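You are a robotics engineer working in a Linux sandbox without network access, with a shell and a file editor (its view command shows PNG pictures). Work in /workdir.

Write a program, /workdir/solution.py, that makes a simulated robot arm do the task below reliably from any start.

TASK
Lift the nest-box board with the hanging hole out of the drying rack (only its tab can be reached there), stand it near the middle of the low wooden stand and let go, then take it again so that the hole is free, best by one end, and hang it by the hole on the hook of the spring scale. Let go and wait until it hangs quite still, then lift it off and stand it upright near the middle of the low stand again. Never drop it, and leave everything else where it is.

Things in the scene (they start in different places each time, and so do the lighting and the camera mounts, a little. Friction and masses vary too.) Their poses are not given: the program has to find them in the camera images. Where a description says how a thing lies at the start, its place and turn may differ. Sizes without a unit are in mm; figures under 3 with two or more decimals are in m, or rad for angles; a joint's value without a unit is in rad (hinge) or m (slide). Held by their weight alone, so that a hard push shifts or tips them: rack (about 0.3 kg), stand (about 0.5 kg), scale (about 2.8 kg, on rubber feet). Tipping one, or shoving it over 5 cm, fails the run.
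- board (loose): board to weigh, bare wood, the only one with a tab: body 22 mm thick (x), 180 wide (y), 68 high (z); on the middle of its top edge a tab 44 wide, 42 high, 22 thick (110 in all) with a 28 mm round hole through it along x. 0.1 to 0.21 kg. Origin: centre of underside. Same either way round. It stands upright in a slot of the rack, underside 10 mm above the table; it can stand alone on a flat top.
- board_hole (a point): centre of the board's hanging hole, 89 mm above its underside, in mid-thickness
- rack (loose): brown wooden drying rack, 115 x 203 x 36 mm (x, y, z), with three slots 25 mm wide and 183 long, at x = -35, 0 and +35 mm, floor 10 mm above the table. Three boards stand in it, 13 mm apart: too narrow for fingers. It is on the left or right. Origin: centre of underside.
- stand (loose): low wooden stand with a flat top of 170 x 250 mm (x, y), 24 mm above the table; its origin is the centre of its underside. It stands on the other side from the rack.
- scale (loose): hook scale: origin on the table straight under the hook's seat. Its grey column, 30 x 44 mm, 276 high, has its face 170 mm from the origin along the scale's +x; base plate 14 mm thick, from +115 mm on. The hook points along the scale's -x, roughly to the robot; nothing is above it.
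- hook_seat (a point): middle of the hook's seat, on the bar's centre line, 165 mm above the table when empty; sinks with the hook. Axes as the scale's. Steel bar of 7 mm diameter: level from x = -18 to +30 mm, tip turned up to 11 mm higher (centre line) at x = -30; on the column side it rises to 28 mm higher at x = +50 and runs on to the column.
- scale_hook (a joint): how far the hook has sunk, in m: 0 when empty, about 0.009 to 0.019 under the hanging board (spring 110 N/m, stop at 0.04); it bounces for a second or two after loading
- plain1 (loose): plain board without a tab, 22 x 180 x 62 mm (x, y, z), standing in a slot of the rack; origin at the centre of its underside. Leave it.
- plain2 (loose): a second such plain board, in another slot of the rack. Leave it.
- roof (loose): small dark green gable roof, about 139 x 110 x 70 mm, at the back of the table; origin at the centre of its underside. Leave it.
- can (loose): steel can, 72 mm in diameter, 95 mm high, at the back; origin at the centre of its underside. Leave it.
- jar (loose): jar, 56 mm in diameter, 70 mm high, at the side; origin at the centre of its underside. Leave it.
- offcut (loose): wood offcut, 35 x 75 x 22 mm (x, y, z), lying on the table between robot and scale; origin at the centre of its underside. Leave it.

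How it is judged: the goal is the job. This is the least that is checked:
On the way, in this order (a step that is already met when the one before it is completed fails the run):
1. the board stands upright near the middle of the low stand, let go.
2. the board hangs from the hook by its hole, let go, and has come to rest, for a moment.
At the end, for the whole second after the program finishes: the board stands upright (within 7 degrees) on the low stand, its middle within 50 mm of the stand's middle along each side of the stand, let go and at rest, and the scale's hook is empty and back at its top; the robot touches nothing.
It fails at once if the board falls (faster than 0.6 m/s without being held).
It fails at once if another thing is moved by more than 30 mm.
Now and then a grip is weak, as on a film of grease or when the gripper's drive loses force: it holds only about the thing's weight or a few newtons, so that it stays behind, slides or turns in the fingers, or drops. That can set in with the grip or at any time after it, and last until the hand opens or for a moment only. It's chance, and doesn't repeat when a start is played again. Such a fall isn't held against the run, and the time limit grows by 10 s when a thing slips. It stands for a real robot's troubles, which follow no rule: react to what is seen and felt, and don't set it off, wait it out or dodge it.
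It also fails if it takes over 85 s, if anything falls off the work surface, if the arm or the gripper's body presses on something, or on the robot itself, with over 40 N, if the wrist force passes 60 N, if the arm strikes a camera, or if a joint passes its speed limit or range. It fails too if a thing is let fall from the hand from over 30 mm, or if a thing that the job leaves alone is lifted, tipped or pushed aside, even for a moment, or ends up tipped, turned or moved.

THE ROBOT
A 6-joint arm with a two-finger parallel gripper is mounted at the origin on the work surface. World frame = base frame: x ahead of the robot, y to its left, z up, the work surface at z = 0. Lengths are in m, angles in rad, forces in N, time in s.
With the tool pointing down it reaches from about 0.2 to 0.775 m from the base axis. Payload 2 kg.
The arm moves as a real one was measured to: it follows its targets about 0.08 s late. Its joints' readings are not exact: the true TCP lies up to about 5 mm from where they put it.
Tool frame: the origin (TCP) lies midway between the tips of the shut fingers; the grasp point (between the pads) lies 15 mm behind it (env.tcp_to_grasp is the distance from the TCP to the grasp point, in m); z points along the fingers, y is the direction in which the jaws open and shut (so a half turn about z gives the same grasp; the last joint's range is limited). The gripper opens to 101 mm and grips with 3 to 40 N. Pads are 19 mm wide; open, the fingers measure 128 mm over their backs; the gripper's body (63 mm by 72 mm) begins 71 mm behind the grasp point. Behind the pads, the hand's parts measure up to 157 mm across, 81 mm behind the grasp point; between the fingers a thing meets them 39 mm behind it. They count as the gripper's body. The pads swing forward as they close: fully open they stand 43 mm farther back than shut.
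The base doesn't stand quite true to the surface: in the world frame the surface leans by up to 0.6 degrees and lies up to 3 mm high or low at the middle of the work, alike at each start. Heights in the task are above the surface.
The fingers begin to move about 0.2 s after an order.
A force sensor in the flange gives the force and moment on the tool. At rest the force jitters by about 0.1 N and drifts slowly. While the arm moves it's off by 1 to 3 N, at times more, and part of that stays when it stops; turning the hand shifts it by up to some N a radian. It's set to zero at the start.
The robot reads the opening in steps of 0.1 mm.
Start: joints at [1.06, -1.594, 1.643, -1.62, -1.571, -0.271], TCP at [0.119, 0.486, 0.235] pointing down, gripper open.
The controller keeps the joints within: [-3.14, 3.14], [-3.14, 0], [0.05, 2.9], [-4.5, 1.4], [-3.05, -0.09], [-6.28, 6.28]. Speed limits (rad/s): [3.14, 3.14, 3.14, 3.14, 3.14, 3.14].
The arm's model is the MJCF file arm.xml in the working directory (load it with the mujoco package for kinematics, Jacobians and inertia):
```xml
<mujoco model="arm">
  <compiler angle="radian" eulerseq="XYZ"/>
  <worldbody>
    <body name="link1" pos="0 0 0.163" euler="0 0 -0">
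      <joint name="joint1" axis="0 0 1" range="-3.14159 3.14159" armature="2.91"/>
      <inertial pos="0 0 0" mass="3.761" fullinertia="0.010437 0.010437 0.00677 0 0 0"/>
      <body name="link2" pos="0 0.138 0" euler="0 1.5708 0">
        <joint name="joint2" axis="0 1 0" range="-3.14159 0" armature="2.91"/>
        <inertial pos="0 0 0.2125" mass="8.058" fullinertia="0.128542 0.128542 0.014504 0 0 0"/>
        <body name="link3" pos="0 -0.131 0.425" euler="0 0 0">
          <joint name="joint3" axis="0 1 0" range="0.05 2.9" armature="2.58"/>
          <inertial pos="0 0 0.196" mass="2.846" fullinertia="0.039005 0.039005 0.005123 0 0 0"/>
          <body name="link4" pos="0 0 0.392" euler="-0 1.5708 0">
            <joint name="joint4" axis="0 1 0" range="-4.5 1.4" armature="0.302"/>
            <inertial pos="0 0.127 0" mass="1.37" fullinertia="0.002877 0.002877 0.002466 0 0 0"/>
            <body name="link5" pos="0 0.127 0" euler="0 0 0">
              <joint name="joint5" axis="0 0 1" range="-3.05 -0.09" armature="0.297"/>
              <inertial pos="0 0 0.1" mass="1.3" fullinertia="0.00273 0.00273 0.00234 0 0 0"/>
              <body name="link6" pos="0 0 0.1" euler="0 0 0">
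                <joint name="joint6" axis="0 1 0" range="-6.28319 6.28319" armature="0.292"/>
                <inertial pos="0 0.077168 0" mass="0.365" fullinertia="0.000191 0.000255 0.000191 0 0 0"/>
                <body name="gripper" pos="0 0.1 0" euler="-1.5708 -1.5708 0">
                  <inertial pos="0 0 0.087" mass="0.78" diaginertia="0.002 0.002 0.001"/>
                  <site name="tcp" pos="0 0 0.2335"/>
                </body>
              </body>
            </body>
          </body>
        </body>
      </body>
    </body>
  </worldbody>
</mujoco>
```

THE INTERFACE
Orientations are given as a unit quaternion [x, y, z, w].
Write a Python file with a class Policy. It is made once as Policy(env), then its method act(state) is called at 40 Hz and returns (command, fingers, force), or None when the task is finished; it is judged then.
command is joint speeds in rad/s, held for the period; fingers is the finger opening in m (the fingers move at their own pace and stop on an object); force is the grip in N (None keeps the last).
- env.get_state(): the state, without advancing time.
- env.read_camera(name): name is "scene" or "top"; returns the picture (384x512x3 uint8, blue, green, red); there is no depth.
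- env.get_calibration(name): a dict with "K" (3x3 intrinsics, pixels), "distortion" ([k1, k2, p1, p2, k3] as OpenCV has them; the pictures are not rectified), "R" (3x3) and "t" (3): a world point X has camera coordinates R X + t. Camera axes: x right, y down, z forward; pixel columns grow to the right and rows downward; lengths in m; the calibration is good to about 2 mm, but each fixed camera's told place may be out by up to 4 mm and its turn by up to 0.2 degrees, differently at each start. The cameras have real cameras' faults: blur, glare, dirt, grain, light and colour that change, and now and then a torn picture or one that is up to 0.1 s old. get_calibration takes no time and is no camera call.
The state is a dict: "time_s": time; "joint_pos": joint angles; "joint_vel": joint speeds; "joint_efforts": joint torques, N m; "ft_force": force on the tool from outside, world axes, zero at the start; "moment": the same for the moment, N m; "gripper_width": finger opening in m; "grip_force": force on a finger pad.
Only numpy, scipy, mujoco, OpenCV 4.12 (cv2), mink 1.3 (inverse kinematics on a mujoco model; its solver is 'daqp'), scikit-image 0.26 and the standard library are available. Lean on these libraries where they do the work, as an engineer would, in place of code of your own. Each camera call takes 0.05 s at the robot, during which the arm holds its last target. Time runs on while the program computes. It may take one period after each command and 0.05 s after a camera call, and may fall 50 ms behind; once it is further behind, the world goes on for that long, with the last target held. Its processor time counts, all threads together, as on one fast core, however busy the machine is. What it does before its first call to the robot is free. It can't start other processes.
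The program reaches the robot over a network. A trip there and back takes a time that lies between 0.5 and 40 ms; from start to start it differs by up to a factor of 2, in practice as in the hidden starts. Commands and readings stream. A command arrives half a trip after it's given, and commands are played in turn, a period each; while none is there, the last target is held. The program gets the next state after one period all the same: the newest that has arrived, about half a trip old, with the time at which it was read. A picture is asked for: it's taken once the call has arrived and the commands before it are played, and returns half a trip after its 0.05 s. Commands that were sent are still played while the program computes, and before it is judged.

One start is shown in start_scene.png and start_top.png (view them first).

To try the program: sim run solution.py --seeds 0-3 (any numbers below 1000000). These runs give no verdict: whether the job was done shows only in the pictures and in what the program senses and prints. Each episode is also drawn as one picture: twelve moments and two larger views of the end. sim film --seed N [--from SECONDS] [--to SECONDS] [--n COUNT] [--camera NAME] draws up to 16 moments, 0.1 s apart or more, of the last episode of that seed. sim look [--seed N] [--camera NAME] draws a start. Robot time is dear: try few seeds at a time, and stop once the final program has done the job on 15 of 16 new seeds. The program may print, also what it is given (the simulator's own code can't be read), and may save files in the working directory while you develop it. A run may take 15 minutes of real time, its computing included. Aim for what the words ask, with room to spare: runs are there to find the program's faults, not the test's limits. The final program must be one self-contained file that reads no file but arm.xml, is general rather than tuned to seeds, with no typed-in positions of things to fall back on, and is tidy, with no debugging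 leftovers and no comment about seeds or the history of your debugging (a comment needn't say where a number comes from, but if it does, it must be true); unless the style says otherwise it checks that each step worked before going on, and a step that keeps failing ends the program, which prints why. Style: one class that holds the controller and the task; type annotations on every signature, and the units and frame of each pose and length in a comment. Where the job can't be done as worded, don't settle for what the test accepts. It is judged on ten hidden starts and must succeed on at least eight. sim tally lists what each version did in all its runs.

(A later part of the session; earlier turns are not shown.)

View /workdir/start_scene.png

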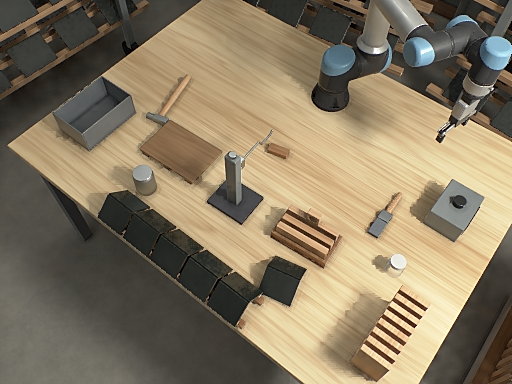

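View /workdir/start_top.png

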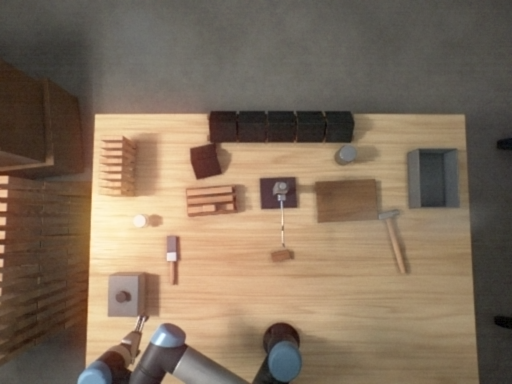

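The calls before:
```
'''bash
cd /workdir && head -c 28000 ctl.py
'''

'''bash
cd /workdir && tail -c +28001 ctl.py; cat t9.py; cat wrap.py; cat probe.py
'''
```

```text

# ---------------------------------------------------------------------- watching the loose board

def new_edges(view: View, earlier: View) -> Array:
    """Strength of the edges that the earlier view lacks, one image for each of eight directions."""
    layers = []
    slopes = [[cv2.Sobel(cv2.GaussianBlur(each["image"], (0, 0), 0.8), cv2.CV_32F, *order, scale=0.125)
               for order in ((1, 0), (0, 1))] for each in (view, earlier)]
    for angle in np.arange(8) * np.pi / 8:
        now, before = (cv2.dilate(np.log1p(np.abs(cv2.addWeighted(du, np.cos(angle), dv, np.sin(angle), 0))
                                           .max(axis=2) / 3), np.ones((3, 3))) for du, dv in slopes)
        layers.append(np.clip(now - 0.7 * before, 0, 1))
    return np.array(layers)


def search_board(views: Sequence[View], earlier: Sequence[View], places: Array, count: int) -> list[Array]:
    """World poses in which the board, upright or flat over one of `places` (m, world), best explains new edges."""
    maps = [new_edges(view, before) for view, before in zip(views, earlier)]
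    upright, flat = np.eye(4), make_pose((0.045, 0, THICKNESS / 2), pitch=-np.pi / 2)
    poses = []
    for rest, turn in ((upright, 180), (flat, 360)):
        found = []
        for yaw in np.radians(np.arange(0, turn, 7.5)):
            local, score = make_pose(yaw=yaw) @ rest, np.zeros(len(places), np.float32)
            pose = make_pose(places.mean(axis=0)) @ local
            for view, edges in zip(views, maps):
                seen = ~hidden(BOARD["pieces"].mean(axis=1), apply(np.linalg.inv(pose), view["eye"]), BOARD["solids"])
                pieces = BOARD["pieces"][seen][::2]
                du, dv = np.diff(project(view, apply(pose, pieces)), axis=1)[:, 0].T
                layer = np.rint(np.arctan2(du, -dv) * 8 / np.pi).astype(int) % 8
                points = (apply(local, pieces.mean(axis=1)) @ view["P"][:, :3].T).astype(np.float32)
                origins = (places @ view["P"][:, :3].T + view["P"][:, 3]).astype(np.float32)
                u, v, w = (origins[:, None, axis] + points[:, axis] for axis in range(3))
                row, column = (v / w + 0.5).astype(int), (u / w + 0.5).astype(int)
                score += edges.take((layer * edges.shape[1] + row) * edges.shape[2] + column, mode="clip").mean(axis=1)
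            found.append((score.max(), make_pose(places[score.argmax()]) @ local))
        poses += [pose for _, pose in sorted(found, key=lambda match: -match[0])[:count]]
    return poses


def sway(view: View, pose: Array, pictures: Sequence[Array]) -> float:
    """How far (pixels) the board at a world pose moves about in a series of pictures."""
    outline = project(view, apply(pose, BOARD["pieces"].reshape(-1, 3)))
    mask = cv2.fillConvexPoly(np.zeros(pictures[0].shape[:2], np.uint8), cv2.convexHull(np.int32(outline.round())), 1)
    v, u = np.nonzero(cv2.dilate(mask, np.ones((3, 3))))
    greys = np.array([cv2.GaussianBlur(np.float32(cv2.cvtColor(picture, cv2.COLOR_BGR2GRAY)), (0, 0), 0.7)
                      for picture in pictures])
    usual = greys.mean(axis=0)
    dv, du = (slope[v, u] for slope in np.gradient(usual))
    turn = (dv * (u - u.mean()) - du * (v - v.mean())) / np.hypot(u.std(), v.std())
    # Each picture is the usual one, shifted and turned a little, in a slightly different light.
    causes = np.c_[du, dv, turn, usual[v, u], np.ones(len(u))]
    motion = np.linalg.lstsq(causes, (greys[:, v, u] - usual[v, u]).T, rcond=None)[0][:3]
    return float(np.percentile(np.linalg.norm(motion - np.median(motion, axis=1, keepdims=True), axis=0), 75))


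# ---------------------------------------------------------------------- the robot and its job

PERIOD = 0.025  # s
# TCP poses in the board's frame (m): fingers down, jaws across its thickness.
DOWN = make_pose(yaw=np.pi / 2, roll=np.pi)
BY_TAB = make_pose((0, 0.006, 0.077)) @ DOWN
BY_END = make_pose((0, -0.065, 0.030)) @ DOWN  # the right end: both cameras then see the tab
BY_OTHER_END = make_pose((0, 0.065, 0.030)) @ DOWN
# For a board that lies flat, its x up: across its body by either shoulder, or across its tab at 45 degrees.
BY_SHOULDER = [make_pose((-0.022, y, BODY_HEIGHT / 2), pitch=-np.pi / 2) @ make_pose(yaw=np.pi / 2)
               for y in (-0.068, 0.068)]
BY_TAB_SIDES = make_pose((-0.005, 0, 0.079), pitch=-0.75 * np.pi)
# Fingers, knuckles, body and wrist as boxes that hide things (m, tool frame).
HAND = np.array([box((-0.012, 0.012), (-0.030, 0.030), (-0.05, 0.0)),
                 box((-0.020, 0.020), (-0.050, 0.050), (-0.09, -0.05)),
                 box((-0.035, 0.035), (-0.040, 0.040), (-0.24, -0.09)),
                 box((-0.043, 0.043), (-0.043, 0.043), (-0.39, -0.24))])
OPEN, OPEN_FOR_TAB, OPEN_FOR_BODY = 0.058, 0.070, 0.090  # m
FINGER_LINK = 0.0512  # m: the radius that draws fully open pads back by 43 mm
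LIGHT_GRIP, FIRM_GRIP = 5.0, 40.0  # N
PAD_LEVER = 0.215  # m from the force sensor to the pads
HAND_MOMENT, BOARD_MOMENT = 0.183, 0.04  # mass times distance from the sensor, kg m, measured
TRAVEL_HEIGHT = 0.310  # m, of the TCP in the world: above everything on the table
OVER_RACK, OVER_TABLE = 0.100, 0.050  # m, of the carried board's underside in the world
PASSAGE = -0.130  # m, scale's x: where the hand passes in front of the hook
# Way of the hole's centre over the hook's turned-up tip: (x, z) in m from the empty seat, scale's axes.
BEFORE_HOOK, AT_TIP, ON_TIP = (-0.065, 0.009), (-0.051, 0.009), (-0.034, 0.007)
PAST_TIP, OVER_SEAT = (-0.019, 0.004), (0.003, -0.002)
HANGING = BAR_RADIUS - HOLE_RADIUS - 0.014  # the same z for a hanging board of middling weight
SEEN, SEEN_CLEARLY, SEEN_PLAINLY = 0.35, 0.60, 0.70  # edge strengths per piece at which a fit is believed
MAX_SLOPE = 0.0105  # of the table, m per m
MAX_SETBACKS = 5


def pad_setback(opening: float) -> float:
    """How far (m) the fingertips stand behind the TCP at an opening (m)."""
    return FINGER_LINK - float(np.sqrt(FINGER_LINK ** 2 - (opening / 2) ** 2))


class Policy:
    """Weighs the board: rack, stand, hook, stand. The job is a generator of commands.

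    Poses are 4x4 matrices in m. World poses are as the cameras see them, with heights above the table.
    A step that goes wrong raises RuntimeError; the board is then put down, found and taken anew.
    """

    def __init__(self, env: Any) -> None:
        cv2.setNumThreads(1)
        self.env = env
        self.model = mujoco.MjModel.from_xml_path("arm.xml")
        self.config = mink.Configuration(self.model)  # the joint targets sent so far
        self.reach = mink.FrameTask("tcp", "site", position_cost=1.0, orientation_cost=0.3)
        self.limits = [mink.ConfigurationLimit(self.model),
                       mink.VelocityLimit(self.model, {f"joint{n}": 2.4 for n in range(1, 7)})]
        self.states: list[dict[str, Any]] = []
        self.moments: list[Array] = []  # N m, tool axes, smoothed, less the hand's weight and inertia
        self.inertial = np.zeros(3)  # N m, tool axes: the share last taken out for those
        self.opening, self.grip = OPEN, LIGHT_GRIP  # m, N
        self.offset = np.zeros(3)  # m, world: where the cameras put the TCP minus where the joints do
        self.slope = 0.0  # rise of the table along the base's y, m per m
        self.shifts = np.zeros((len(CAMERAS), 2))  # pixels that make the cameras agree on the hook
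        self.first_views: list[View] = []
        self.scale = self.stand = self.rack = self.board = np.eye(4)  # m, world
        self.slot = self.spot = np.eye(4)  # m, world: the board in its slot, and where it is to stand
        self.slot_x = 0.0  # m, rack frame: the slot that the board came from
        self.held: Array | None = None  # the board's pose in the tool frame (m), while gripped
        self.unloaded = 0.0  # N, world z: the force reading just before the last grip
        self.seen_at = 0  # the period in which the held board was last seen
        self.seen_moment = 0.0  # N m about the jaws' axis at that time
        self.righting = False  # whether a fallen board is being stood up
        self.place = "rack"  # where the board was last at rest: rack, stand, hook or loose
        self.stood = self.weighed = False
        self.steps = self.job()

    def act(self, state: dict[str, Any]) -> Command | None:
        """One control period."""
        if not self.states:
            self.config.update(state["joint_pos"])
        self.states.append(state)
        self.feel()
        return next(self.steps, None)

    def note(self, text: str) -> None:
        """Print a line with the time."""
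        print(f"{self.states[-1]['time_s']:5.1f} s  {text}")

    # ------------------------------------------------------------------ feeling

    def feel(self) -> None:
        """Record the recent mean moment (N m, tool axes) without the hand's weight and inertia."""
        recent = self.states[-5:]
        jacobian = np.zeros((3, 6))
        mujoco.mj_jacSite(self.model, self.config.data, jacobian, None, self.model.site("tcp").id)
        span = max(recent[-1]["time_s"] - recent[0]["time_s"], PERIOD)
        acceleration = jacobian @ (recent[-1]["joint_vel"] - recent[0]["joint_vel"]) / span + [0, 0, 9.81]
        axes = self.hand()[:3, :3]
        own = HAND_MOMENT + BOARD_MOMENT * (self.held is not None)
        self.inertial = own * axes.T @ np.cross(axes[:, 2], acceleration)
        self.moments.append(axes.T @ self.mean("moment", 5) + self.inertial)

    def mean(self, key: str, count: int) -> Array:
        """Mean of a reading over the last `count` periods."""
        return np.mean([state[key] for state in self.states[-count:]], axis=0)

    def pushed(self, force: float, moment: float) -> Callable[[], bool]:
        """A test of whether the load has since changed by `force` (N) or `moment` (N m)."""
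        force_now, moment_now = self.mean("ft_force", 6), self.moments[-1]
        return lambda: bool(np.linalg.norm(self.mean("ft_force", 2) - force_now) > force
                            or np.linalg.norm(self.moments[-1] - moment_now) > moment)

    def in_fingers(self) -> bool:
        """Whether something keeps the closed fingers apart."""
        return self.held is not None and self.states[-1]["gripper_width"] > THICKNESS - 0.005

    def held_by_end(self) -> bool:
        """Whether the board is held off its middle, so that its weight twists the pads."""
        return self.held is not None and abs(self.pads()[1]) > TAB_HALF_WIDTH

    def gripped(self) -> bool:
        """Whether the pads press hard enough for the way the board is held."""
        return self.in_fingers() and self.mean("grip_force", 2) > (16.0 if self.held_by_end() else 6.0)

    def slipping(self) -> Callable[[], bool]:
        """A test, for carrying, of whether the grip has failed or the board has swung or hit something."""
        since, bumped = len(self.moments), self.pushed(9.0, 0.6)
        just_seen = since - self.seen_at < 40
        sagged = just_seen and abs(self.moments[-1][1] - self.seen_moment) > 0.045

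        def test() -> bool:
            usual = np.median(self.moments[max(since - 1, len(self.moments) - 30):], axis=0)
            swung = abs(self.moments[-1][1] - usual[1]) > 0.05 + 0.1 * abs(self.inertial[1])
            return ((swung or sagged) and self.held_by_end()) or bumped() or not self.gripped()

        return test

    # ------------------------------------------------------------------ moving

    def hand(self) -> Array:
        """World pose (m) of the TCP's present target."""
        pose = make_pose(self.offset) @ self.config.get_transform_frame_to_world("tcp", "site").as_matrix()
        return raised(pose, -self.slope * pose[1, 3])

    def command(self, pose: Array) -> Command:
        """The command that takes the TCP to a nearby world pose (m) in one period."""
        self.reach.set_target(mink.SE3.from_matrix(make_pose(-self.offset) @ raised(pose, self.slope * pose[1, 3])))
        speeds = mink.solve_ik(self.config, [self.reach], PERIOD, "daqp", damping=1e-5, limits=self.limits)
        self.config.integrate_inplace(speeds, PERIOD)
        return speeds, self.opening, self.grip

    def wait(self, seconds: float) -> Steps:
        """Hold still."""
        for _ in range(round(seconds / PERIOD)):
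            yield np.zeros(6), self.opening, self.grip

    def move(self, goals: Sequence[Array], speed: float, stop: Callable[[], bool] | None = None) -> Steps:
        """Take the TCP through world poses (m) at `speed` (m/s), rounding the corners.

        Brakes as soon as `stop` holds. Returns whether it went all the way.
        """
        poses = np.array([self.hand(), *goals])
        turns = Rotation.from_matrix(poses[:, :3, :3])
        quaternions = turns.as_quat()
        quaternions[1:] *= np.cumprod(np.copysign(1, (quaternions[1:] * quaternions[:-1]).sum(axis=1)))[:, None]
        knots = np.c_[poses[:, :3, 3], quaternions]
        lengths = np.maximum(np.linalg.norm(np.diff(poses[:, :3, 3], axis=0), axis=1),
                             0.3 * (turns[1:] * turns[:-1].inv()).magnitude())
        ticks = np.r_[0, np.cumsum(lengths + 1e-6)] / speed / PERIOD
        window = np.hanning(int((0.15 + 1.3 * speed) / PERIOD) + 2)[1:-1]
        clock = np.arange(-len(window) + 1, ticks[-1] + len(window))
        path = np.array([np.convolve(np.interp(clock, ticks, column), window / window.sum(), "valid")
                         for column in knots.T])
        last = path.shape[1] - 1
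        at, rate, braking = 0.0, 1.0, False
        while at < last:
            braking = braking or (stop is not None and stop())
            rate -= braking * 1.5 * PERIOD / speed
            if rate <= 0:
                break
            at += rate
            point = [np.interp(at, np.arange(last + 1), column) for column in path]
            pose = make_pose(point[:3])
            pose[:3, :3] = Rotation.from_quat(point[3:]).as_matrix()
            yield self.command(pose)
            for _ in range(10):  # a joint at its speed limit may catch up
                if np.abs(self.hand() - pose).max() < 0.005:
                    break
                yield self.command(pose)
            else:
                raise RuntimeError("the arm can't reach there")
        return not braking

    def move_board(self, goals: Sequence[Array], speed: float, stop: Callable[[], bool] | None = None) -> Steps:
        """Like move, for world poses (m) of the held board."""
        return (yield from self.move([goal @ np.linalg.inv(self.held) for goal in goals], speed, stop))

    def held_board(self) -> Array:
        """World pose (m) of the board in the hand."""
        return self.hand() @ self.held

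    def travel(self, goal: Array) -> Steps:
        """Take the empty hand to a world pose (m): straight if it is near, else over everything."""
        here = self.hand()
        room = self.hook_distance(here) + self.hook_distance(goal) - 0.09  # m it can go without nearing the hook
        far = np.linalg.norm((goal - here)[:2, 3]) > np.clip(room, 0.02, 0.20)
        turning = Rotation.from_matrix(here[:3, :3].T @ goal[:3, :3]).magnitude() > 0.5
        height = TRAVEL_HEIGHT if far else max(here[2, 3], goal[2, 3]) + 0.05 * turning
        way = [raised(pose, height - pose[2, 3]) for pose in (here, goal)]
        yaws = [yaw_of(pose @ DOWN) for pose in way]
        if np.ptp(yaws) > 2.5:  # turn through straight ahead, which keeps the last joint in its range
            way.insert(1, make_pose((way[0] + way[1])[:3, 3] / 2, np.mean(yaws)) @ DOWN)
        if not (yield from self.move([*way, goal], 0.5 if far else 0.35 if turning else 0.2, self.pushed(15.0, 2.0))):
            raise RuntimeError("the hand ran into something")

    def on_hook(self, x: float, z: float) -> Array:
        """World pose of the upright board with its hole at (x, 0, z) m from the empty seat, scale's axes."""
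        return self.scale @ make_pose((x, 0, SEAT_HEIGHT + z - HOLE_HEIGHT))

    def hook_distance(self, pose: Array) -> float:
        """Distance (m), seen from above, of a world pose from the line of the hook and its column."""
        x, y, _ = apply(np.linalg.inv(self.scale), pose[:3, 3])
        return float(np.hypot(x - np.clip(x, -0.033, 0.2), y))

    def in_front(self, pose: Array) -> Array:
        """The world pose (m) drawn back along the hook, if need be, to where the hand passes its tip."""
        along = apply(np.linalg.inv(self.scale), pose[:3, 3])[0]
        return make_pose(self.scale[:3, 0] * min(PASSAGE - along, 0.0)) @ pose

    def rack_gap(self, pose: Array) -> float:
        """Room (m), seen from above, between the rack and the upright board at a world pose."""
        local = np.linalg.inv(self.rack) @ pose
        return float((abs(local[:2, 3]) - abs(local[:2, :2]) @ [THICKNESS / 2, HALF_WIDTH] - RACK_HALF_SIZE).max())

    def route(self, goal: Array) -> list[Array]:
        """World poses (m) that carry the board to `goal` round the hook's tip, low except by the rack."""
        start = self.held_board()
        ends = apply(np.linalg.inv(self.scale), [start[:3, 3], goal[:3, 3]])
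        corners = [ends[0]]
        if ends[0, 1] * ends[1, 1] < 0 or abs(ends[:, 1]).min() < 0.16:
            corners += [(min(x, PASSAGE), np.clip(y, -0.16, 0.16), z) for x, y, z in ends]
        corners = apply(self.scale, [*corners, ends[1]])
        reached = np.r_[0, np.cumsum(np.linalg.norm(np.diff(corners[:, :2], axis=0), axis=1) + 1e-6)]
        poses = []
        for distance in np.linspace(0, reached[-1], int(reached[-1] / 0.015) + 2):
            x, y = (np.interp(distance, reached, corners[:, axis]) for axis in (0, 1))
            pose = make_pose((x, y, 0), np.interp(distance, [0, reached[-1]], [yaw_of(start), yaw_of(goal)]))
            poses.append(raised(pose, max(np.interp(self.rack_gap(pose), [0.03, 0.08], [OVER_RACK, OVER_TABLE]),
                                          start[2, 3] - 0.3 * distance,
                                          goal[2, 3] - 0.3 * (reached[-1] - distance))))
        return [*poses, goal]

    # ------------------------------------------------------------------ seeing

    def look(self, count: int = 3) -> list[View]:
        """A view from each camera, of `count` pictures each. The arm should be at rest."""
        return [shifted(make_view(self.env.get_calibration(name), [self.env.read_camera(name) for _ in range(count)]),
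                        shift) for name, shift in zip(CAMERAS, self.shifts)]

    def fit_board(self, views: Sequence[View], guesses: Sequence[Array], spread: Sequence[float],
                  rounds: int = 3) -> tuple[Array, float]:
        """The board's best world pose (m) within about `spread` (m, rad) of a guess, and its edge strength."""
        blockers = [(self.hand(), HAND), (self.scale, SCALE["solids"]),
                    (self.rack, rack_shape(self.slot_x, filled=False)["solids"])]
        pose, _, quality = max((fit_shape(views, BOARD, guess, spread, 0.0, blockers, rounds) for guess in guesses),
                               key=lambda fit: fit[2])
        return pose, quality

    def survey(self) -> None:
        """Find the rack, the board, the stand and the scale."""
        for _ in range(3):
            views = self.look(5)
            found = locate_fixtures(views)
            unseen = [name for name, (_, _, quality) in found.items() if quality < (0.8 if name == "scale" else SEEN)]
            if not unseen:
                break
        else:
            raise RuntimeError(f"can't find the {' or the '.join(unseen)}")
        self.scale, self.stand, self.rack, self.slot = (found[name][0] for name in ("scale", "stand", "rack", "board"))
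        self.board, self.shifts = self.slot, found["scale"][1]
        # The middle of the stand, or a little beside it if the hook would crowd the hand there.
        spots = [self.stand @ make_pose((0, np.sign(self.stand[1, 3]) * y, STAND_HEIGHT)) for y in (0, 0.01, 0.02)]
        self.spot = max(spots, key=lambda spot: min(self.hook_distance(spot @ BY_END), 0.09))
        self.slot_x = min(SLOTS, key=lambda x: abs(x - (np.linalg.inv(self.rack) @ self.slot)[0, 3]))
        self.first_views = [shifted(view, shift) for view, shift in zip(views, self.shifts)]

    def pads(self) -> Array:
        """The grasp point (m) in the held board's frame."""
        return apply(np.linalg.inv(self.held), (0, 0, -self.env.tcp_to_grasp))

    def see_held(self) -> Steps:
        """Measure where the held board is. Returns how far it has slipped: turn (rad) and slide (m).

        The cameras are poor at height, so that is corrected only after a slip.
        """
        yield from self.wait(0.25)
        expected, pads = self.held_board(), self.pads()
        slips = [expected @ turned_about(pads, angle) for angle in np.radians([-8, 8, -18, 18, -30, -42, -54])]
        slips += [raised(guess, -0.015) for guess in [expected, *slips[:5]]]
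        for _ in range(2):
            if not self.in_fingers():
                raise RuntimeError("the board has left the fingers")
            views, self.seen_moment = self.look(), self.moments[-1][1]
            firm, quality = self.fit_board(views, [expected], (0.004, 0.005, 0.001, 0.004, 0.003, 0.005))
            slipped, slip_quality = self.fit_board(views, slips, (0.002, 0.005, 0.005, 0.05, 0.003, 0.005), 2)
            yield from self.wait(0.15)
            if max(quality, slip_quality) > SEEN and self.in_fingers():
                break
        else:
            raise RuntimeError("can't see the board in the hand")
        self.seen_at = len(self.states)
        has_slipped = slip_quality > quality + max(0.25 * quality, 0.15)
        moved = np.linalg.inv(expected) @ (slipped if has_slipped else firm)
        across, *slide = apply(moved, pads) - pads
        turn = float(np.arctan2(moved[2, 1], moved[1, 1]))
        self.note(f"DBG held q {quality:.2f} slip q {slip_quality:.2f} slide {np.round(np.r_[across,slide]*1e3,1)} turn {np.degrees(turn):.1f}")
        if not has_slipped:
            turn = slide[1] = 0.0
        # The jaws fix the board across its thickness, so what is off that way is the arm's error.
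        self.offset = self.offset + expected[:3, 0] * [1, 1, 0] * across
        self.held = self.held @ make_pose((0, *slide)) @ turned_about(pads, turn)
        return (abs(turn), float(np.hypot(*slide))) if has_slipped else (0.0, 0.0)

    def support_height(self, points: Array) -> Array:
        """Height (m) of the stand, the rack's boards or the table under world points (m)."""
        over = [(abs(apply(np.linalg.inv(pose), points)[..., :2]) < half_size).all(axis=-1)
                for pose, half_size in ((self.stand, STAND_HALF_SIZE), (self.rack, RACK_HALF_SIZE))]
        return STAND_HEIGHT * over[0] + RACK_HEIGHT * over[1]

    def clearance(self) -> float:
        """Least height (m) of the held board's underside above what is under it."""
        underside = apply(self.held_board(), np.linspace((0, -HALF_WIDTH, 0), (0, HALF_WIDTH, 0), 7))
        return float((underside[:, 2] - self.support_height(underside)).min())

    def name_place(self) -> None:
        """Set self.place from the pose of the board at rest."""
        on_stand = apply(np.linalg.inv(self.stand), self.board[:3, 3]) - [0, 0, STAND_HEIGHT]
        from_seat = apply(np.linalg.inv(self.scale) @ self.board, (0, 0, HOLE_HEIGHT)) - [0, 0, SEAT_HEIGHT]
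        if lean_of(self.board) < 0.07 and (abs(on_stand) < [0.03, 0.035, 0.012]).all():
            self.place = "stand"
        elif (abs(from_seat - [0.005, 0, -0.025]) < [0.04, 0.015, 0.025]).all():
            self.place = "hook"
        else:
            self.place = "rack" if np.linalg.norm((self.board - self.slot)[:3, 3]) < 0.015 else "loose"

    def see_standing(self) -> Steps:
        """Check that the board stands upright where it was let go. Returns whether it does."""
        yield from self.wait(0.1)
        height = float(self.support_height(self.board[:3, 3]))
        expected = make_pose((*self.board[:2, 3], height), yaw_of(facing_forward(self.board)))
        pose, quality = self.fit_board(self.look(), [expected], (0.005, 0.006, 0.002, 0.02, 0.01, 0.03))
        self.note(f"DBG standing q {quality:.2f} {np.round((np.linalg.inv(expected)@pose)[:3,3]*1e3,1)} lean {np.degrees(lean_of(pose)):.1f}")
        if quality < SEEN_CLEARLY or lean_of(pose) > 0.05:
            return False
        moved = np.linalg.norm((pose - expected)[:2, 3]) > 0.005
        self.board = make_pose((*pose[:2, 3], height), yaw_of(pose)) if moved else expected
        self.name_place()
        return True

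    def see_hanging(self) -> Steps:
        """Check that the board hangs on the hook, and measure how far the hook has sunk."""
        yield from self.wait(0.1)
        # It stays where it was put along the bar, so the oblique camera alone gives its height.
        along = apply(np.linalg.inv(self.scale), self.board[:3, 3])[0]
        pose, quality = self.fit_board(self.look()[:1], [self.on_hook(along, HANGING)],
                                       (0.0004, 0.003, 0.005, 0.02, 0.005, 0.02))
        self.note(f"DBG hanging q {quality:.2f} {np.round((np.linalg.inv(self.on_hook(0,0))@pose)[:3,3]*1e3,1)} lean {np.degrees(lean_of(pose)):.1f}")
        self.board = make_pose(pose[:3, 3], yaw_of(pose))
        self.name_place()
        if quality < SEEN + 0.1 or self.place != "hook":
            raise RuntimeError("the board isn't seen hanging on the hook")

    def find_board(self) -> Steps:
        """Look for the board all round where it was last; if it isn't plain to see, with the hand out of the way."""
        yield from self.wait(0.1)
        # The other boards in the rack look too much like it for a hasty look.
        pose, quality = self.search(self.look()) if self.rack_gap(self.board) > 0.03 else (self.board, 0.0)
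        if quality < SEEN_PLAINLY:
            x, y, _ = self.board[:3, 3]
            aside = make_pose(yaw=np.arctan2(y, x) - 0.45) @ make_pose((max(0.32, np.hypot(x, y) - 0.1), 0, 0))
            yield from self.travel(make_pose((*aside[:2, 3], TRAVEL_HEIGHT)) @ DOWN)
            yield from self.wait(0.15)
            pose, quality = self.search(self.look())
        if quality < SEEN:
            raise RuntimeError("can't find the board")
        self.board = pose
        self.name_place()
        self.note(f"found the board ({self.place})")
        yield from self.wait(0.1)

    def search(self, views: Sequence[View]) -> tuple[Array, float]:
        """The likeliest world pose (m) of the board at rest near where it was last, and its edge strength."""
        by_slot = np.linalg.norm((self.board - self.slot)[:2, 3]) < 0.06
        if by_slot:
            filled, empty = (fit_shape(views, rack_shape(self.slot_x, each), self.rack, NEARLY, CAMERA_ERROR)[2]
                             for each in (True, False))
            self.note(f"DBG rack {filled:.2f} {empty:.2f}")
            if filled > 0.9 * empty:
                return self.slot, filled
        last = self.board[:3, 3]
        span = np.arange(-0.18, 0.181, 0.0075)
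        places = np.array([(last[0] + x, last[1] + y, 0) for x in span for y in span if np.hypot(x, y) < 0.181])
        places[:, 2] = self.support_height(places)
        guesses = search_board(views, self.first_views, places, 4)
        guesses += [self.board] + [self.on_hook(x, HANGING) for x in (-0.01, 0.01)]
        if by_slot:  # with one end on the rack's end wall
            guesses += [self.slot @ make_pose((0, side * y, 0.013), roll=side * 0.145)
                        for side in (-1, 1) for y in (0.005, 0.02)]
        pose, quality = self.fit_board(views, guesses, (0.006, 0.006, 0.004, 0.06, 0.06, 0.08))
        self.note(f"DBG find {quality:.2f} {np.round(pose[:3],3).tolist()}")
        pose = facing_forward(pose)
        support = float(self.support_height(pose[:3, 3]))
        if lean_of(p
```

```text
ose) < 0.07 and abs(pose[2, 3] - support) < 0.012:
            pose, _ = self.fit_board(views, [make_pose((*pose[:2, 3], support), yaw_of(pose))], NEARLY)
        elif abs(pose[2, 0]) < 0.1:  # so slight a lean across its thickness is only noise
            pose = make_pose(pose[:3, 3], yaw_of(pose), roll=np.arcsin(pose[2, 1]))
        return pose, quality

    # ------------------------------------------------------------------ handling

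    def close(self) -> Steps:
        """Close lightly, give way until the jaws are centred on the board, then grip firmly."""
        pose, unloaded = self.hand(), self.mean("moment", 5)
        self.opening, self.grip = 0.0, LIGHT_GRIP
        touching = centred = firm = 0  # periods
        for period in range(120):
            side_force = -(self.mean("moment", 2) - unloaded) @ pose[:3, 0] / PAD_LEVER  # N, along the jaws
            touching += self.states[-1]["grip_force"] > 1.0
            centred = centred + 1 if touching and abs(side_force) < 0.4 else 0
            if self.grip > LIGHT_GRIP or centred >= 5 or touching > 32 or period > 64:
                self.grip = min(self.grip + 3.5, FIRM_GRIP)
            firm += self.grip == FIRM_GRIP
            if firm > 4:
                return
            gain = 0.004 if self.grip == LIGHT_GRIP else 0.0007  # m/s per N
            give = gain * np.sign(side_force) * max(abs(side_force) - 0.15, 0)
            pose = pose @ make_pose((0, np.clip(give, -0.012, 0.012) * PERIOD, 0))
            yield self.command(pose)

    def approach(self, goal: Array, opening: float) -> Steps:
        """Bring the fingers, `opening` m apart, to a world pose (m) along their own axis."""
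        self.opening = opening
        yield from self.travel(goal @ make_pose((0, 0, -0.055)))
        if not (yield from self.move([goal], 0.09, self.pushed(6.0, 0.6))):
            raise RuntimeError("the fingers met something on the way down")
        yield from self.wait(0.2)

    def seize(self, grasp: Array, width: float) -> Steps:
        """Grip the board where it is `width` m across; `grasp` is the TCP's pose (m) in the board's frame."""
        opening, self.unloaded = self.opening, self.mean("ft_force", 5)[2]
        for _ in range(3):
            yield from self.close()
            self.note(f"DBG closed {np.round((np.linalg.inv(self.board@grasp)@self.hand())[:3,3]*1e3,1)} w {self.states[-1]['gripper_width']:.4f} f {self.states[-1]['grip_force']:.1f}")
            if abs(self.states[-1]["gripper_width"] - width) > 0.005:
                raise RuntimeError("the fingers missed the board")
            if self.mean("grip_force", 2) > FIRM_GRIP / 2:
                self.held = np.linalg.inv(grasp)
                return
            self.note("the grip is weak: gripping again")
            yield from self.open(opening)
        raise RuntimeError("no firm grip on the board")

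    def take(self, grasp: Array) -> Steps:
        """Grip the upright board across its thickness; `grasp` is the TCP's pose (m) in the board's frame."""
        yield from self.approach(self.board @ grasp, OPEN)
        yield from self.seize(grasp, THICKNESS)

    def open(self, opening: float) -> Steps:
        """Open the fingers to `opening` m."""
        if self.held is not None:
            self.board, self.held = self.held_board(), None
        self.opening, self.grip = opening, LIGHT_GRIP
        for _ in range(60):
            yield from self.wait(PERIOD)
            if self.states[-1]["gripper_width"] > opening - 0.004:
                return
        raise RuntimeError("the fingers don't open")

    def withdraw(self) -> Steps:
        """Let go and draw the fingers back clear of the board."""
        yield from self.open(float(np.clip(self.states[-1]["gripper_width"] + 0.022, OPEN, OPEN_FOR_BODY)))
        if self.hand()[2, 3] < TRAVEL_HEIGHT - 0.06:
            yield from self.move([self.hand() @ make_pose((0, 0, -0.06))], 0.15)

    def touch_down(self, depth: float, speed: float = 0.011) -> Steps:
        """Creep down by at most `depth` m, at `speed` m/s. Returns whether something was met."""
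        yield from self.wait(0.2)
        free = self.mean("ft_force", 5)[2]
        arrived = yield from self.move([raised(self.hand(), -depth)], speed,
                                       lambda: self.mean("ft_force", 2)[2] > free + 3.5)
        yield from self.move([raised(self.hand(), 0.0012)], 0.015)  # takes back the overshoot
        return not arrived

    def lower(self, gap: float, doubt: float = 0.011) -> Steps:
        """Lower the board onto something `gap` m below it, give or take `doubt` m. Returns whether it was felt."""
        if gap > doubt + 0.001:
            if not (yield from self.move([raised(self.hand(), doubt - gap)], 0.03, self.pushed(3.5, 0.4))):
                return True
        # In a weak grip the board slides instead of pushing back, and the move runs to its end.
        return (yield from self.touch_down(min(gap, doubt) + doubt))

    def lift(self, height: float) -> Steps:
        """Raise the board just gripped by `height` m; if it is under the hook, draw it out."""
        start = self.hand()

        def stays() -> bool:
            hardly_up = self.hand()[2, 3] < start[2, 3] + 0.015
            snagged = self.mean("ft_force", 3)[2] < self.unloaded - 7.0
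            return snagged or not (self.gripped() if hardly_up else self.in_fingers())

        if not (yield from self.move([raised(start, height)], 0.09, stays)):
            raise RuntimeError("the board didn't come along")
        if self.place == "loose" and self.hook_distance(self.held_board()) < 0.10:
            yield from self.move_board([self.in_front(self.held_board())], 0.12, self.pushed(7.0, 0.8))
        yield from self.wait(0.15)

    def carry(self, goal: Array) -> Steps:
        """Carry the board to a world pose (m); look at it there, and whenever it may have slipped."""
        for _ in range(5):
            arrived = yield from self.move_board(self.route(goal), 0.28, self.slipping())
            if not arrived: self.note("DBG suspect")
            slipped = any((yield from self.see_held()))
            askew = lean_of(self.held @ DOWN) > 0.3
            if not self.gripped() or askew or (slipped and self.clearance() < 0.008):
                raise RuntimeError("the board slipped in the fingers")
            if arrived:
                return
        raise RuntimeError("the board won't sit still in the fingers")

    def leave_on_stand(self) -> Steps:
        """Let go of the board on the stand, and check that it stands there."""
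        yield from self.withdraw()
        if not (yield from self.see_standing()) or self.place != "stand":
            raise RuntimeError("the board isn't seen standing on the stand")
        self.note("the board stands on the stand")

    def stand_up(self) -> Steps:
        """Carry the held board to the middle of the stand, stand it there and let go."""
        gripped_as = self.held
        yield from self.carry(raised(self.spot, OVER_TABLE - STAND_HEIGHT))
        slipped = not np.allclose(self.held[2], gripped_as[2])
        doubt = 0.017 if slipped else 0.011  # m, in height
        yield from self.move_board([raised(self.spot, doubt)], 0.04, self.pushed(4.0, 0.4))
        felt = yield from self.lower(self.held_board()[2, 3] - STAND_HEIGHT, doubt)
        self.note(f"DBG lower felt {felt} z {self.held_board()[2,3]:.4f}")
        if felt and not slipped and np.allclose(self.board, self.slot):
            # The board has stood on both sides of the table without slipping, which gives the table's slope.
            _, run, rise = self.held_board()[:3, 3] - [0, self.slot[1, 3], STAND_HEIGHT]
            self.slope = float(np.clip(rise / run, -MAX_SLOPE, MAX_SLOPE))
            self.note(f"DBG slope {rise/run:.4f}")
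        yield from self.leave_on_stand()

    def reachable(self, grasp: Array) -> bool:
        """Whether the hand passes the hook on its way down to a grasp (m, board frame)."""
        pose = self.board @ grasp
        return self.hook_distance(pose) > 0.050 + 0.04 * abs(pose[:3, 1] @ self.scale[:3, 1])

    def fetch(self) -> Steps:
        """Take the upright board to the stand: by its tab, or by an end if the hook is over the tab."""
        grasps = [grasp for grasp in (BY_TAB, BY_END, BY_OTHER_END) if self.reachable(grasp)]
        if not grasps:
            raise RuntimeError("the hook is in the way")
        yield from self.take(grasps[0])
        in_rack = self.support_height(self.board[:3, 3]) >= RACK_HEIGHT
        yield from self.lift(max(OVER_RACK * in_rack - self.board[2, 3], 0.028))
        yield from self.stand_up()

    def check_at_hook(self) -> Steps:
        """Look at the board by the hook, where it must not have slipped."""
        turn, slide = yield from self.see_held()
        if not self.gripped() or turn > 0.06 or slide > 0.008:
            raise RuntimeError("the board slipped in the fingers")

    def align(self, x: float, z: float) -> Steps:
        """Bring the held board's hole to (x, 0, z) m from the seat, scale's axes, and confirm it by eye."""
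        goal = self.on_hook(x, z)
        for _ in range(4):
            close = np.linalg.norm((self.held_board() - goal)[:3, 3]) < 0.003 and lean_of(self.held_board()) < 0.03
            if not (yield from self.move_board([goal], 0.04, self.pushed(5.0, 0.5))):
                raise RuntimeError("the board caught on the hook")
            if close:
                return
            yield from self.check_at_hook()
        raise RuntimeError("the hole won't line up with the hook")

    def slide_along_hook(self, way: Sequence[tuple[float, float]], speed: float) -> Steps:
        """Move the hole through points (x, z) m from the seat at `speed` (m/s). Returns False if blocked."""
        direction = np.sign(way[-1][0] - way[0][0])
        yield from self.wait(0.15)
        for _ in range(3):
            here = apply(np.linalg.inv(self.scale), self.held_board()[:3, 3])[0]
            ahead = [point for point in way[:-1] if (point[0] - here) * direction > 0] + [way[-1]]
            slipped, blocked = self.slipping(), self.pushed(5.0, 0.3)
            if (yield from self.move_board([self.on_hook(*point) for point in ahead], speed,
                                           lambda: slipped() or blocked())):
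                return True
            self.note(f"DBG stopped on hook {blocked()}")
            if blocked():
                break
            yield from self.check_at_hook()
        return False

    def hang(self) -> Steps:
        """Take the board by its end, thread it on the hook and let go."""
        yield from self.take(BY_END)
        yield from self.lift(0.026)
        if any((yield from self.see_held())):
            raise RuntimeError("the board sagged in the fingers")
        yield from self.carry(self.on_hook(*BEFORE_HOOK))
        for _ in range(2):
            yield from self.align(*BEFORE_HOOK)
            if (yield from self.slide_along_hook([AT_TIP, ON_TIP, PAST_TIP, OVER_SEAT], 0.035)):
                break
            self.note("the hook's tip missed the hole: backing off")
            yield from self.move_board([self.on_hook(*BEFORE_HOOK)], 0.04, self.pushed(8.0, 1.5))
            yield from self.check_at_hook()
        else:
            raise RuntimeError("can't thread the board on the hook")
        yield from self.check_at_hook()
        yield from self.rest_on_hook()
        self.place = "hook"

    def rest_on_hook(self) -> Steps:
        """With the hook through its hole, lower the board until the spring carries it, and let go."""
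        yield from self.move_board([self.on_hook(OVER_SEAT[0], HANGING)], 0.04, self.pushed(6.0, 0.8))
        yield from self.wait(0.1)
        yield from self.withdraw()

    def wait_until_still(self) -> Steps:
        """Watch the hanging board until it has been still for two spells in a row."""
        calibration, still = self.env.get_calibration("scene"), 0
        for spell in range(14):
            pictures = [self.env.read_camera("scene") for _ in range(12)]
            motion = sway(shifted(make_view(calibration, pictures[:1]), self.shifts[0]), self.board, pictures)
            self.note(f"DBG sway {motion:.3f}")
            still = still + 1 if motion < 0.08 + 0.01 * spell else 0  # pixels; widens, for very grainy pictures
            yield from self.wait(0.1)
            if still == 2:
                return
        raise RuntimeError("the board keeps swinging")

    def unhook(self) -> Steps:
        """Take the hanging board by its end, lift it off the hook and stand it on the stand."""
        yield from self.take(BY_END)
        yield from self.align(*OVER_SEAT)
        if not (yield from self.slide_along_hook([PAST_TIP, ON_TIP, AT_TIP, BEFORE_HOOK], 0.05)):
            raise RuntimeError("the board caught on the hook")
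        yield from self.stand_up()

    # ------------------------------------------------------------------ recovering

    def recover(self) -> Steps:
        """After a setback, put the board down if it is still held, and find out where it is."""
        where = (yield from self.put_down()) if self.in_fingers() else "lost"
        self.righting = False
        yield from self.withdraw()
        if where == "hook":
            yield from self.see_hanging()
        elif where == "lost" or not (yield from self.see_standing()):
            yield from self.find_board()
            if self.place == "hook":
                yield from self.see_hanging()

    def put_down(self) -> Steps:
        """Rest the held board on the nearest safe support. Returns "hook", "ground" or "lost"."""
        if self.righting:
            yield from self.move([raised(self.hand(), -self.hand()[2, 3])], 0.03, self.pushed(4.0, 0.5))
            return "lost"
        if len(self.states) > self.seen_at + 1:
            with contextlib.suppress(RuntimeError):
                yield from self.see_held()
        if self.in_fingers() and (yield from self.reseat()):
            return "hook"
        board = self.held_board()
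        if np.linalg.norm((board - self.slot)[:3, 3]) < 0.024:  # still guided by its slot
            yield from self.lower(board[2, 3] - SLOT_FLOOR)
            return "lost"
        if self.in_fingers() and lean_of(board) < 0.3 and self.clearance() > 0.008:
            # The stand is the safest place; with a weak grip go only until the rack is left behind.
            way = self.route(raised(self.spot, OVER_TABLE - STAND_HEIGHT))
            if not self.gripped():
                way = way[:1 + next(n for n, pose in enumerate(way) if self.rack_gap(pose) > 0.03 or pose is way[-1])]
            if len(way) > 1:
                yield from self.move_board(way, 0.2, lambda: not self.in_fingers())
                with contextlib.suppress(RuntimeError):
                    yield from self.see_held()
        if not self.in_fingers():
            return "lost"
        yield from self.level()
        yield from self.lower(self.clearance())
        return "ground"

    def reseat(self) -> Steps:
        """If the hook is in the held board's hole, rest the board on it; else back off. Returns whether it hangs."""
        board = self.held_board()
        x, y, z = apply(np.linalg.inv(self.scale) @ board, (0, 0, HOLE_HEIGHT)) - [0, 0, SEAT_HEIGHT]
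        if not (-0.052 < x < 0.04 and abs(y) < 0.05 and board[2, 3] > 0.02):
            return False
        if x > -0.038 and abs(y) < 0.02 and z > -0.04:
            askew, self.grip = self.held, 2 * LIGHT_GRIP  # lightly, so that it turns level in the fingers
            self.held = self.held @ turned_about(self.pads(), -np.arcsin(board[2, 1]))
            if (yield from self.move_board([self.on_hook(OVER_SEAT[0], min(z, 0.0))], 0.04, self.pushed(6.0, 0.8))):
                yield from self.rest_on_hook()
                return True
            self.held, self.grip = askew, FIRM_GRIP
        along = apply(np.linalg.inv(self.scale), self.held_board()[:3, 3])[0]
        yield from self.move([make_pose(self.scale[:3, 0] * (BEFORE_HOOK[0] - along)) @ self.hand()], 0.04,
                             self.pushed(6.0, 1.0))
        yield from self.see_held()
        return False

    def level(self) -> Steps:
        """Ground the low corner of a board that hangs askew, and let it pivot level about that corner."""
        board = self.held_board()
        roll = float(np.arcsin(board[2, 1]))
        if abs(roll) < 0.05:
            return
        corner = np.array([0, -np.sign(roll) * HALF_WIDTH, 0])  # m, board frame
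        yield from self.move([raised(self.hand(), -max(self.clearance(), 0.0))], 0.05, self.pushed(3.0, 0.25))
        self.grip = LIGHT_GRIP
        yield from self.wait(0.2)
        board, hand, pads = self.held_board(), self.hand(), self.pads()
        arc = [apply(board @ turned_about(corner, -roll * share), pads) for share in np.linspace(0.2, 0.95, 5)]
        yield from self.move([make_pose(point - apply(board, pads)) @ hand for point in arc], 0.05,
                             self.pushed(4.0, 1.0))
        self.held = self.held @ turned_about(pads, -roll)

    def right(self) -> Steps:
        """Stand up a board that lies flat: lay it on the stand, take its tab from the side and turn it."""
        self.righting = True
        # With the tab towards the robot and a little outwards, the leaning hand stays clear of base and scale.
        middle = make_pose(self.spot[:3, 3], -0.4 * np.sign(self.stand[1, 3]))
        yield from self.lay_flat(middle @ make_pose((0.07, 0, THICKNESS / 2), pitch=-np.pi / 2))
        yield from self.approach(self.board @ BY_TAB_SIDES, OPEN_FOR_TAB)
        yield from self.seize(BY_TAB_SIDES, 2 * TAB_HALF_WIDTH)

        # At 45 degrees, half a turn about the fingers' axis swaps the board's up and sideways.
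        above = raised(self.hand(), 0.145)
        sense = np.sign((above @ make_pose(yaw=np.pi / 2))[0, 1])  # the one that unwinds the wrist
        upright = middle @ make_pose(yaw=np.pi)
        yield from self.move([above], 0.25, lambda: not self.in_fingers())
        yield from self.move([above @ make_pose(yaw=sense * angle) for angle in np.linspace(0, np.pi, 5)]
                             + [raised(upright, 0.035) @ BY_TAB_SIDES], 0.5, lambda: not self.in_fingers())
        yield from self.see_righted()
        yield from self.move_board([raised(upright, 0.009)], 0.05, self.pushed(4.0, 0.5))
        if not (yield from self.touch_down(0.025)):
            raise RuntimeError("the board didn't meet the stand")
        self.righting = False
        yield from self.leave_on_stand()

    def lay_flat(self, goal: Array) -> Steps:
        """Take the flat board by a shoulder and lay it at a world pose (m)."""
        grasps = [grasp for grasp in BY_SHOULDER if self.reachable(grasp)]
        if not grasps:
            raise RuntimeError("the hook is in the way")
        grasp = max(grasps, key=lambda each: min(self.hook_distance(self.board @ each), 0.15))
        shoulder = self.board @ grasp
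        ground = float(self.support_height(shoulder[:3, 3]))
        shoulder = make_pose((*shoulder[:2, 3], ground - pad_setback(OPEN_FOR_BODY)), yaw_of(shoulder @ DOWN)) @ DOWN

        # The fingertips must work just above the ground, so they feel for it, which also corrects the arm's height.
        yield from self.approach(raised(shoulder, 0.009), OPEN_FOR_BODY)
        if not (yield from self.touch_down(0.018, 0.008)):
            raise RuntimeError("the fingers found no ground")
        self.note(f"DBG ground {(shoulder - self.hand())[2, 3]*1e3:.1f}")
        self.offset[2] += np.clip((shoulder - self.hand())[2, 3], -0.006, 0.006)
        swing = pad_setback(OPEN_FOR_BODY) - pad_setback(BODY_HEIGHT)
        yield from self.move([raised(self.hand(), swing + 0.002)], 0.06)
        yield from self.wait(0.2)
        yield from self.seize(grasp, BODY_HEIGHT)

        # Turn it in front of the hook, above the rack, the way that unwinds the wrist.
        start, end = (raised(pose, RACK_HEIGHT + 0.01 - pose[2, 3]) for pose in (self.hand(), goal @ grasp))
        first, last = self.in_front(start)[:3, 3], self.in_front(end)[:3, 3]
        way = [make_pose(place, yaw) @ DOWN for place, yaw
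               in zip(np.linspace(first, last, 5), np.linspace(yaw_of(start @ DOWN), yaw_of(end @ DOWN), 5))]
        yield from self.move([start], 0.2, lambda: not self.in_fingers())
        if not (yield from self.move([*way, end], 0.45, lambda: not self.in_fingers())):
            raise RuntimeError("the board has left the fingers")
        yield from self.move_board([raised(goal, 0.009)], 0.1, self.pushed(5.0, 0.8))
        if not (yield from self.touch_down(0.02)):
            raise RuntimeError("the board didn't meet the stand")
        yield from self.withdraw()
        self.board = goal

    def see_righted(self) -> Steps:
        """Measure how the board, held across its tab, has turned in the fingers."""
        yield from self.wait(0.2)
        if not self.in_fingers():
            raise RuntimeError("the board has left the fingers")
        pads = self.pads()
        guesses = [self.held_board() @ make_pose(pads, pitch=angle) @ make_pose(-pads)
                   for angle in (0, -0.2, 0.2, -0.4, 0.4)]
        pose, quality = self.fit_board(self.look(), guesses, (0.004, 0.004, 0.002, 0.01, 0.06, 0.01))
        self.note(f"DBG righted q {quality:.2f} {np.round((np.linalg.inv(self.held_board())@pose)[:3,3]*1e3,1)} lean {np.degrees(lean_of(pose)):.1f}")
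        if quality < SEEN:
            raise RuntimeError("can't see the board in the hand")
        if lean_of(pose) > 0.08:
            self.held = np.linalg.inv(self.hand()) @ pose
        yield from self.wait(0.15)

    # ------------------------------------------------------------------ the job

    def job(self) -> Steps:
        """Do whichever step the board's place calls for, until it has been weighed and stands on the stand."""
        try:
            self.survey()
        except RuntimeError as error:
            self.note(f"giving up: {error}")
            return
        yield from self.wait(0.1)
        setbacks, astray = 0, False
        while astray or not (self.weighed and self.place == "stand"):
            self.stood = self.stood or (self.place == "stand" and not astray)
            try:
                if astray:
                    yield from self.recover()
                    astray = False
                elif self.place == "hook":
                    if not self.weighed:
                        yield from self.wait_until_still()
                        yield from self.see_hanging()
                        self.weighed = True
                        self.note("the board hangs still")
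                    yield from self.unhook()
                elif lean_of(self.board) > 0.8:
                    yield from self.right()
                elif self.place == "stand" or (self.stood and not self.weighed and lean_of(self.board) < 0.07
                                               and self.reachable(BY_END)):
                    yield from self.hang()
                else:
                    yield from self.fetch()
            except RuntimeError as error:
                setbacks, astray = setbacks + 1, True
                if setbacks > MAX_SETBACKS:
                    self.note(f"giving up after {setbacks} setbacks: {error}")
                    return
                self.note(f"setback: {error}")
        self.note("done")
import solution as m, numpy as np, cv2, pickle, glob
from dbg import *
np.set_printoptions(precision=3,suppress=True,linewidth=200)
ims=[]
for i,f in enumerate(sorted(glob.glob('data/p*.pkl'))):
    d=pickle.load(open(f,'rb')); views=[m.make_view(d['cal'][n],d['im'][n]) for n in m.CAMERAS]
    o=m.locate_fixtures(views); sx=(np.linalg.inv(o['rack'][0])@o['board'][0])[0,3]
    qs=sorted(m.fit_shape(views,m.rack_shape(x),o['rack'][0],m.NEARLY,1)[2] for x in m.SLOTS)
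    print(i,*[f'{k} {p[:2,3]} {np.degrees(m.yaw_of(p)):5.1f} q{q:.2f}' for k,(p,s,q) in list(o.items())[:3]],'slot %.3f margin %.2f'%(sx,qs[2]/qs[1]))
    v=views[0]; im=cv2.resize(v['image'].astype(np.uint8),None,fx=1.6,fy=1.6)
    for k,sh in (('scale',m.SCALE),('stand',m.STAND),('board',m.BOARD)):
        p,s,_=o[k]; mid=sh['pieces'].mean(1); seen=~m.hidden(mid,m.apply(np.linalg.inv(p),v['eye']),sh['solids'])
        for q in m.project(m.shifted(v,s[0]),m.apply(p,mid[seen])): cv2.circle(im,(int(q[0]*1.6+.8),int(q[1]*1.6+.8)),1,(255,0,0),-1)
    ims.append(im[130:450,170:640])
cv2.imwrite('/tmp/a.png',grid(ims[:16],4));cv2.imwrite('/tmp/b.png',grid(ims[16:],4))

import pickle as _p, time as _t
_Base=Policy
FAULT=None
class Policy(_Base):
    def __init__(s,env):
        s.L=dict(st=[],cmd=[],looks=[],notes=[],fits=[]); super().__init__(env); s.fault_t=None; s.fault_done=False
    def look(s,*a,**k):
        v=super().look(*a,**k)
        s.L['looks'].append(dict(t=s.states[-1]['time_s'],hand=s.hand(),board=s.board,fits=[],views=[{**x,'image':x['image'].round().astype(np.uint8)} for x in v]))
        return v
    def fit_board(s,views,guesses,*a,**k):
        r=super().fit_board(views,guesses,*a,**k); s.L['looks'][-1]['fits'].append((guesses,r)); return r
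    def note(s,t):
        s.L['notes'].append((s.states[-1]['time_s'],t)); super().note(t)
    def act(s,st):
        try: c=super().act(st)
        except Exception:
            s.dump(); raise
        if FAULT and c is not None: c=FAULT(s,st,c)
        s.L['st'].append(st); s.L['cmd'].append((c,s.config.q.copy()))
        if st['time_s']>84 and not s.L.get('late'): s.L['late']=1; s.dump()
        if c is None: s.dump()
        return c
    def dump(s):
        s.L.update(scale=s.scale,stand=s.stand,rack=s.rack,moments=s.moments)
        name=f'data/r{_t.time_ns()}.pkl'; _p.dump(s.L,open(name,'wb')); print(name)
    def carry(s,*a,**k):
        s.n_carry=getattr(s,'n_carry',0)+1; s.phase=(f'carry{s.n_carry}',s.states[-1]['time_s']); return super().carry(*a,**k)
    def slide_along_hook(s,*a,**k):
        s.n_slide=getattr(s,'n_slide',0)+1; s.phase=(f'slide{s.n_slide}',s.states[-1]['time_s']); return super().slide_along_hook(*a,**k)
    def lift(s,*a,**k):
        s.n_lift=getattr(s,'n_lift',0)+1; s.phase=(f'lift{s.n_lift}',s.states[-1]['time_s']); return super().lift(*a,**k)
def inject(*plan):
    def f(s,st,c):
        done=s.__dict__.setdefault('n_fault',0)
        if done>=len(plan): return c
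        phase,delay,kind=plan[done]; ph=getattr(s,'phase',('',0)); t=st['time_s']
        if s.fault_t is None and ph[0]==phase and t>ph[1]+delay: s.fault_t=t; s.note(f'INJECT {kind}')
        if s.fault_t is not None:
            if c[1]>0 or (kind=='drop' and t>s.fault_t+.45) or (kind=='blip' and t>s.fault_t+.1): s.n_fault+=1; s.fault_t=None; return c
            return (c[0],0.03,c[2]) if kind=='drop' else (c[0],c[1],3.0)
        return c
    return f
import numpy as np, pickle, os, glob
class Policy:
    def __init__(s, env):
        s.env=env
    def act(s, st):
        e=s.env
        d={'cal':{n:e.get_calibration(n) for n in('scene','top')},'im':{'scene':[],'top':[]},'st':st}
        for i in range(5):
            for n in('scene','top'): d['im'][n].append(e.read_camera(n))
        import time
        pickle.dump(d,open(f'data/p{time.time_ns()}.pkl','wb'))
        return None
```

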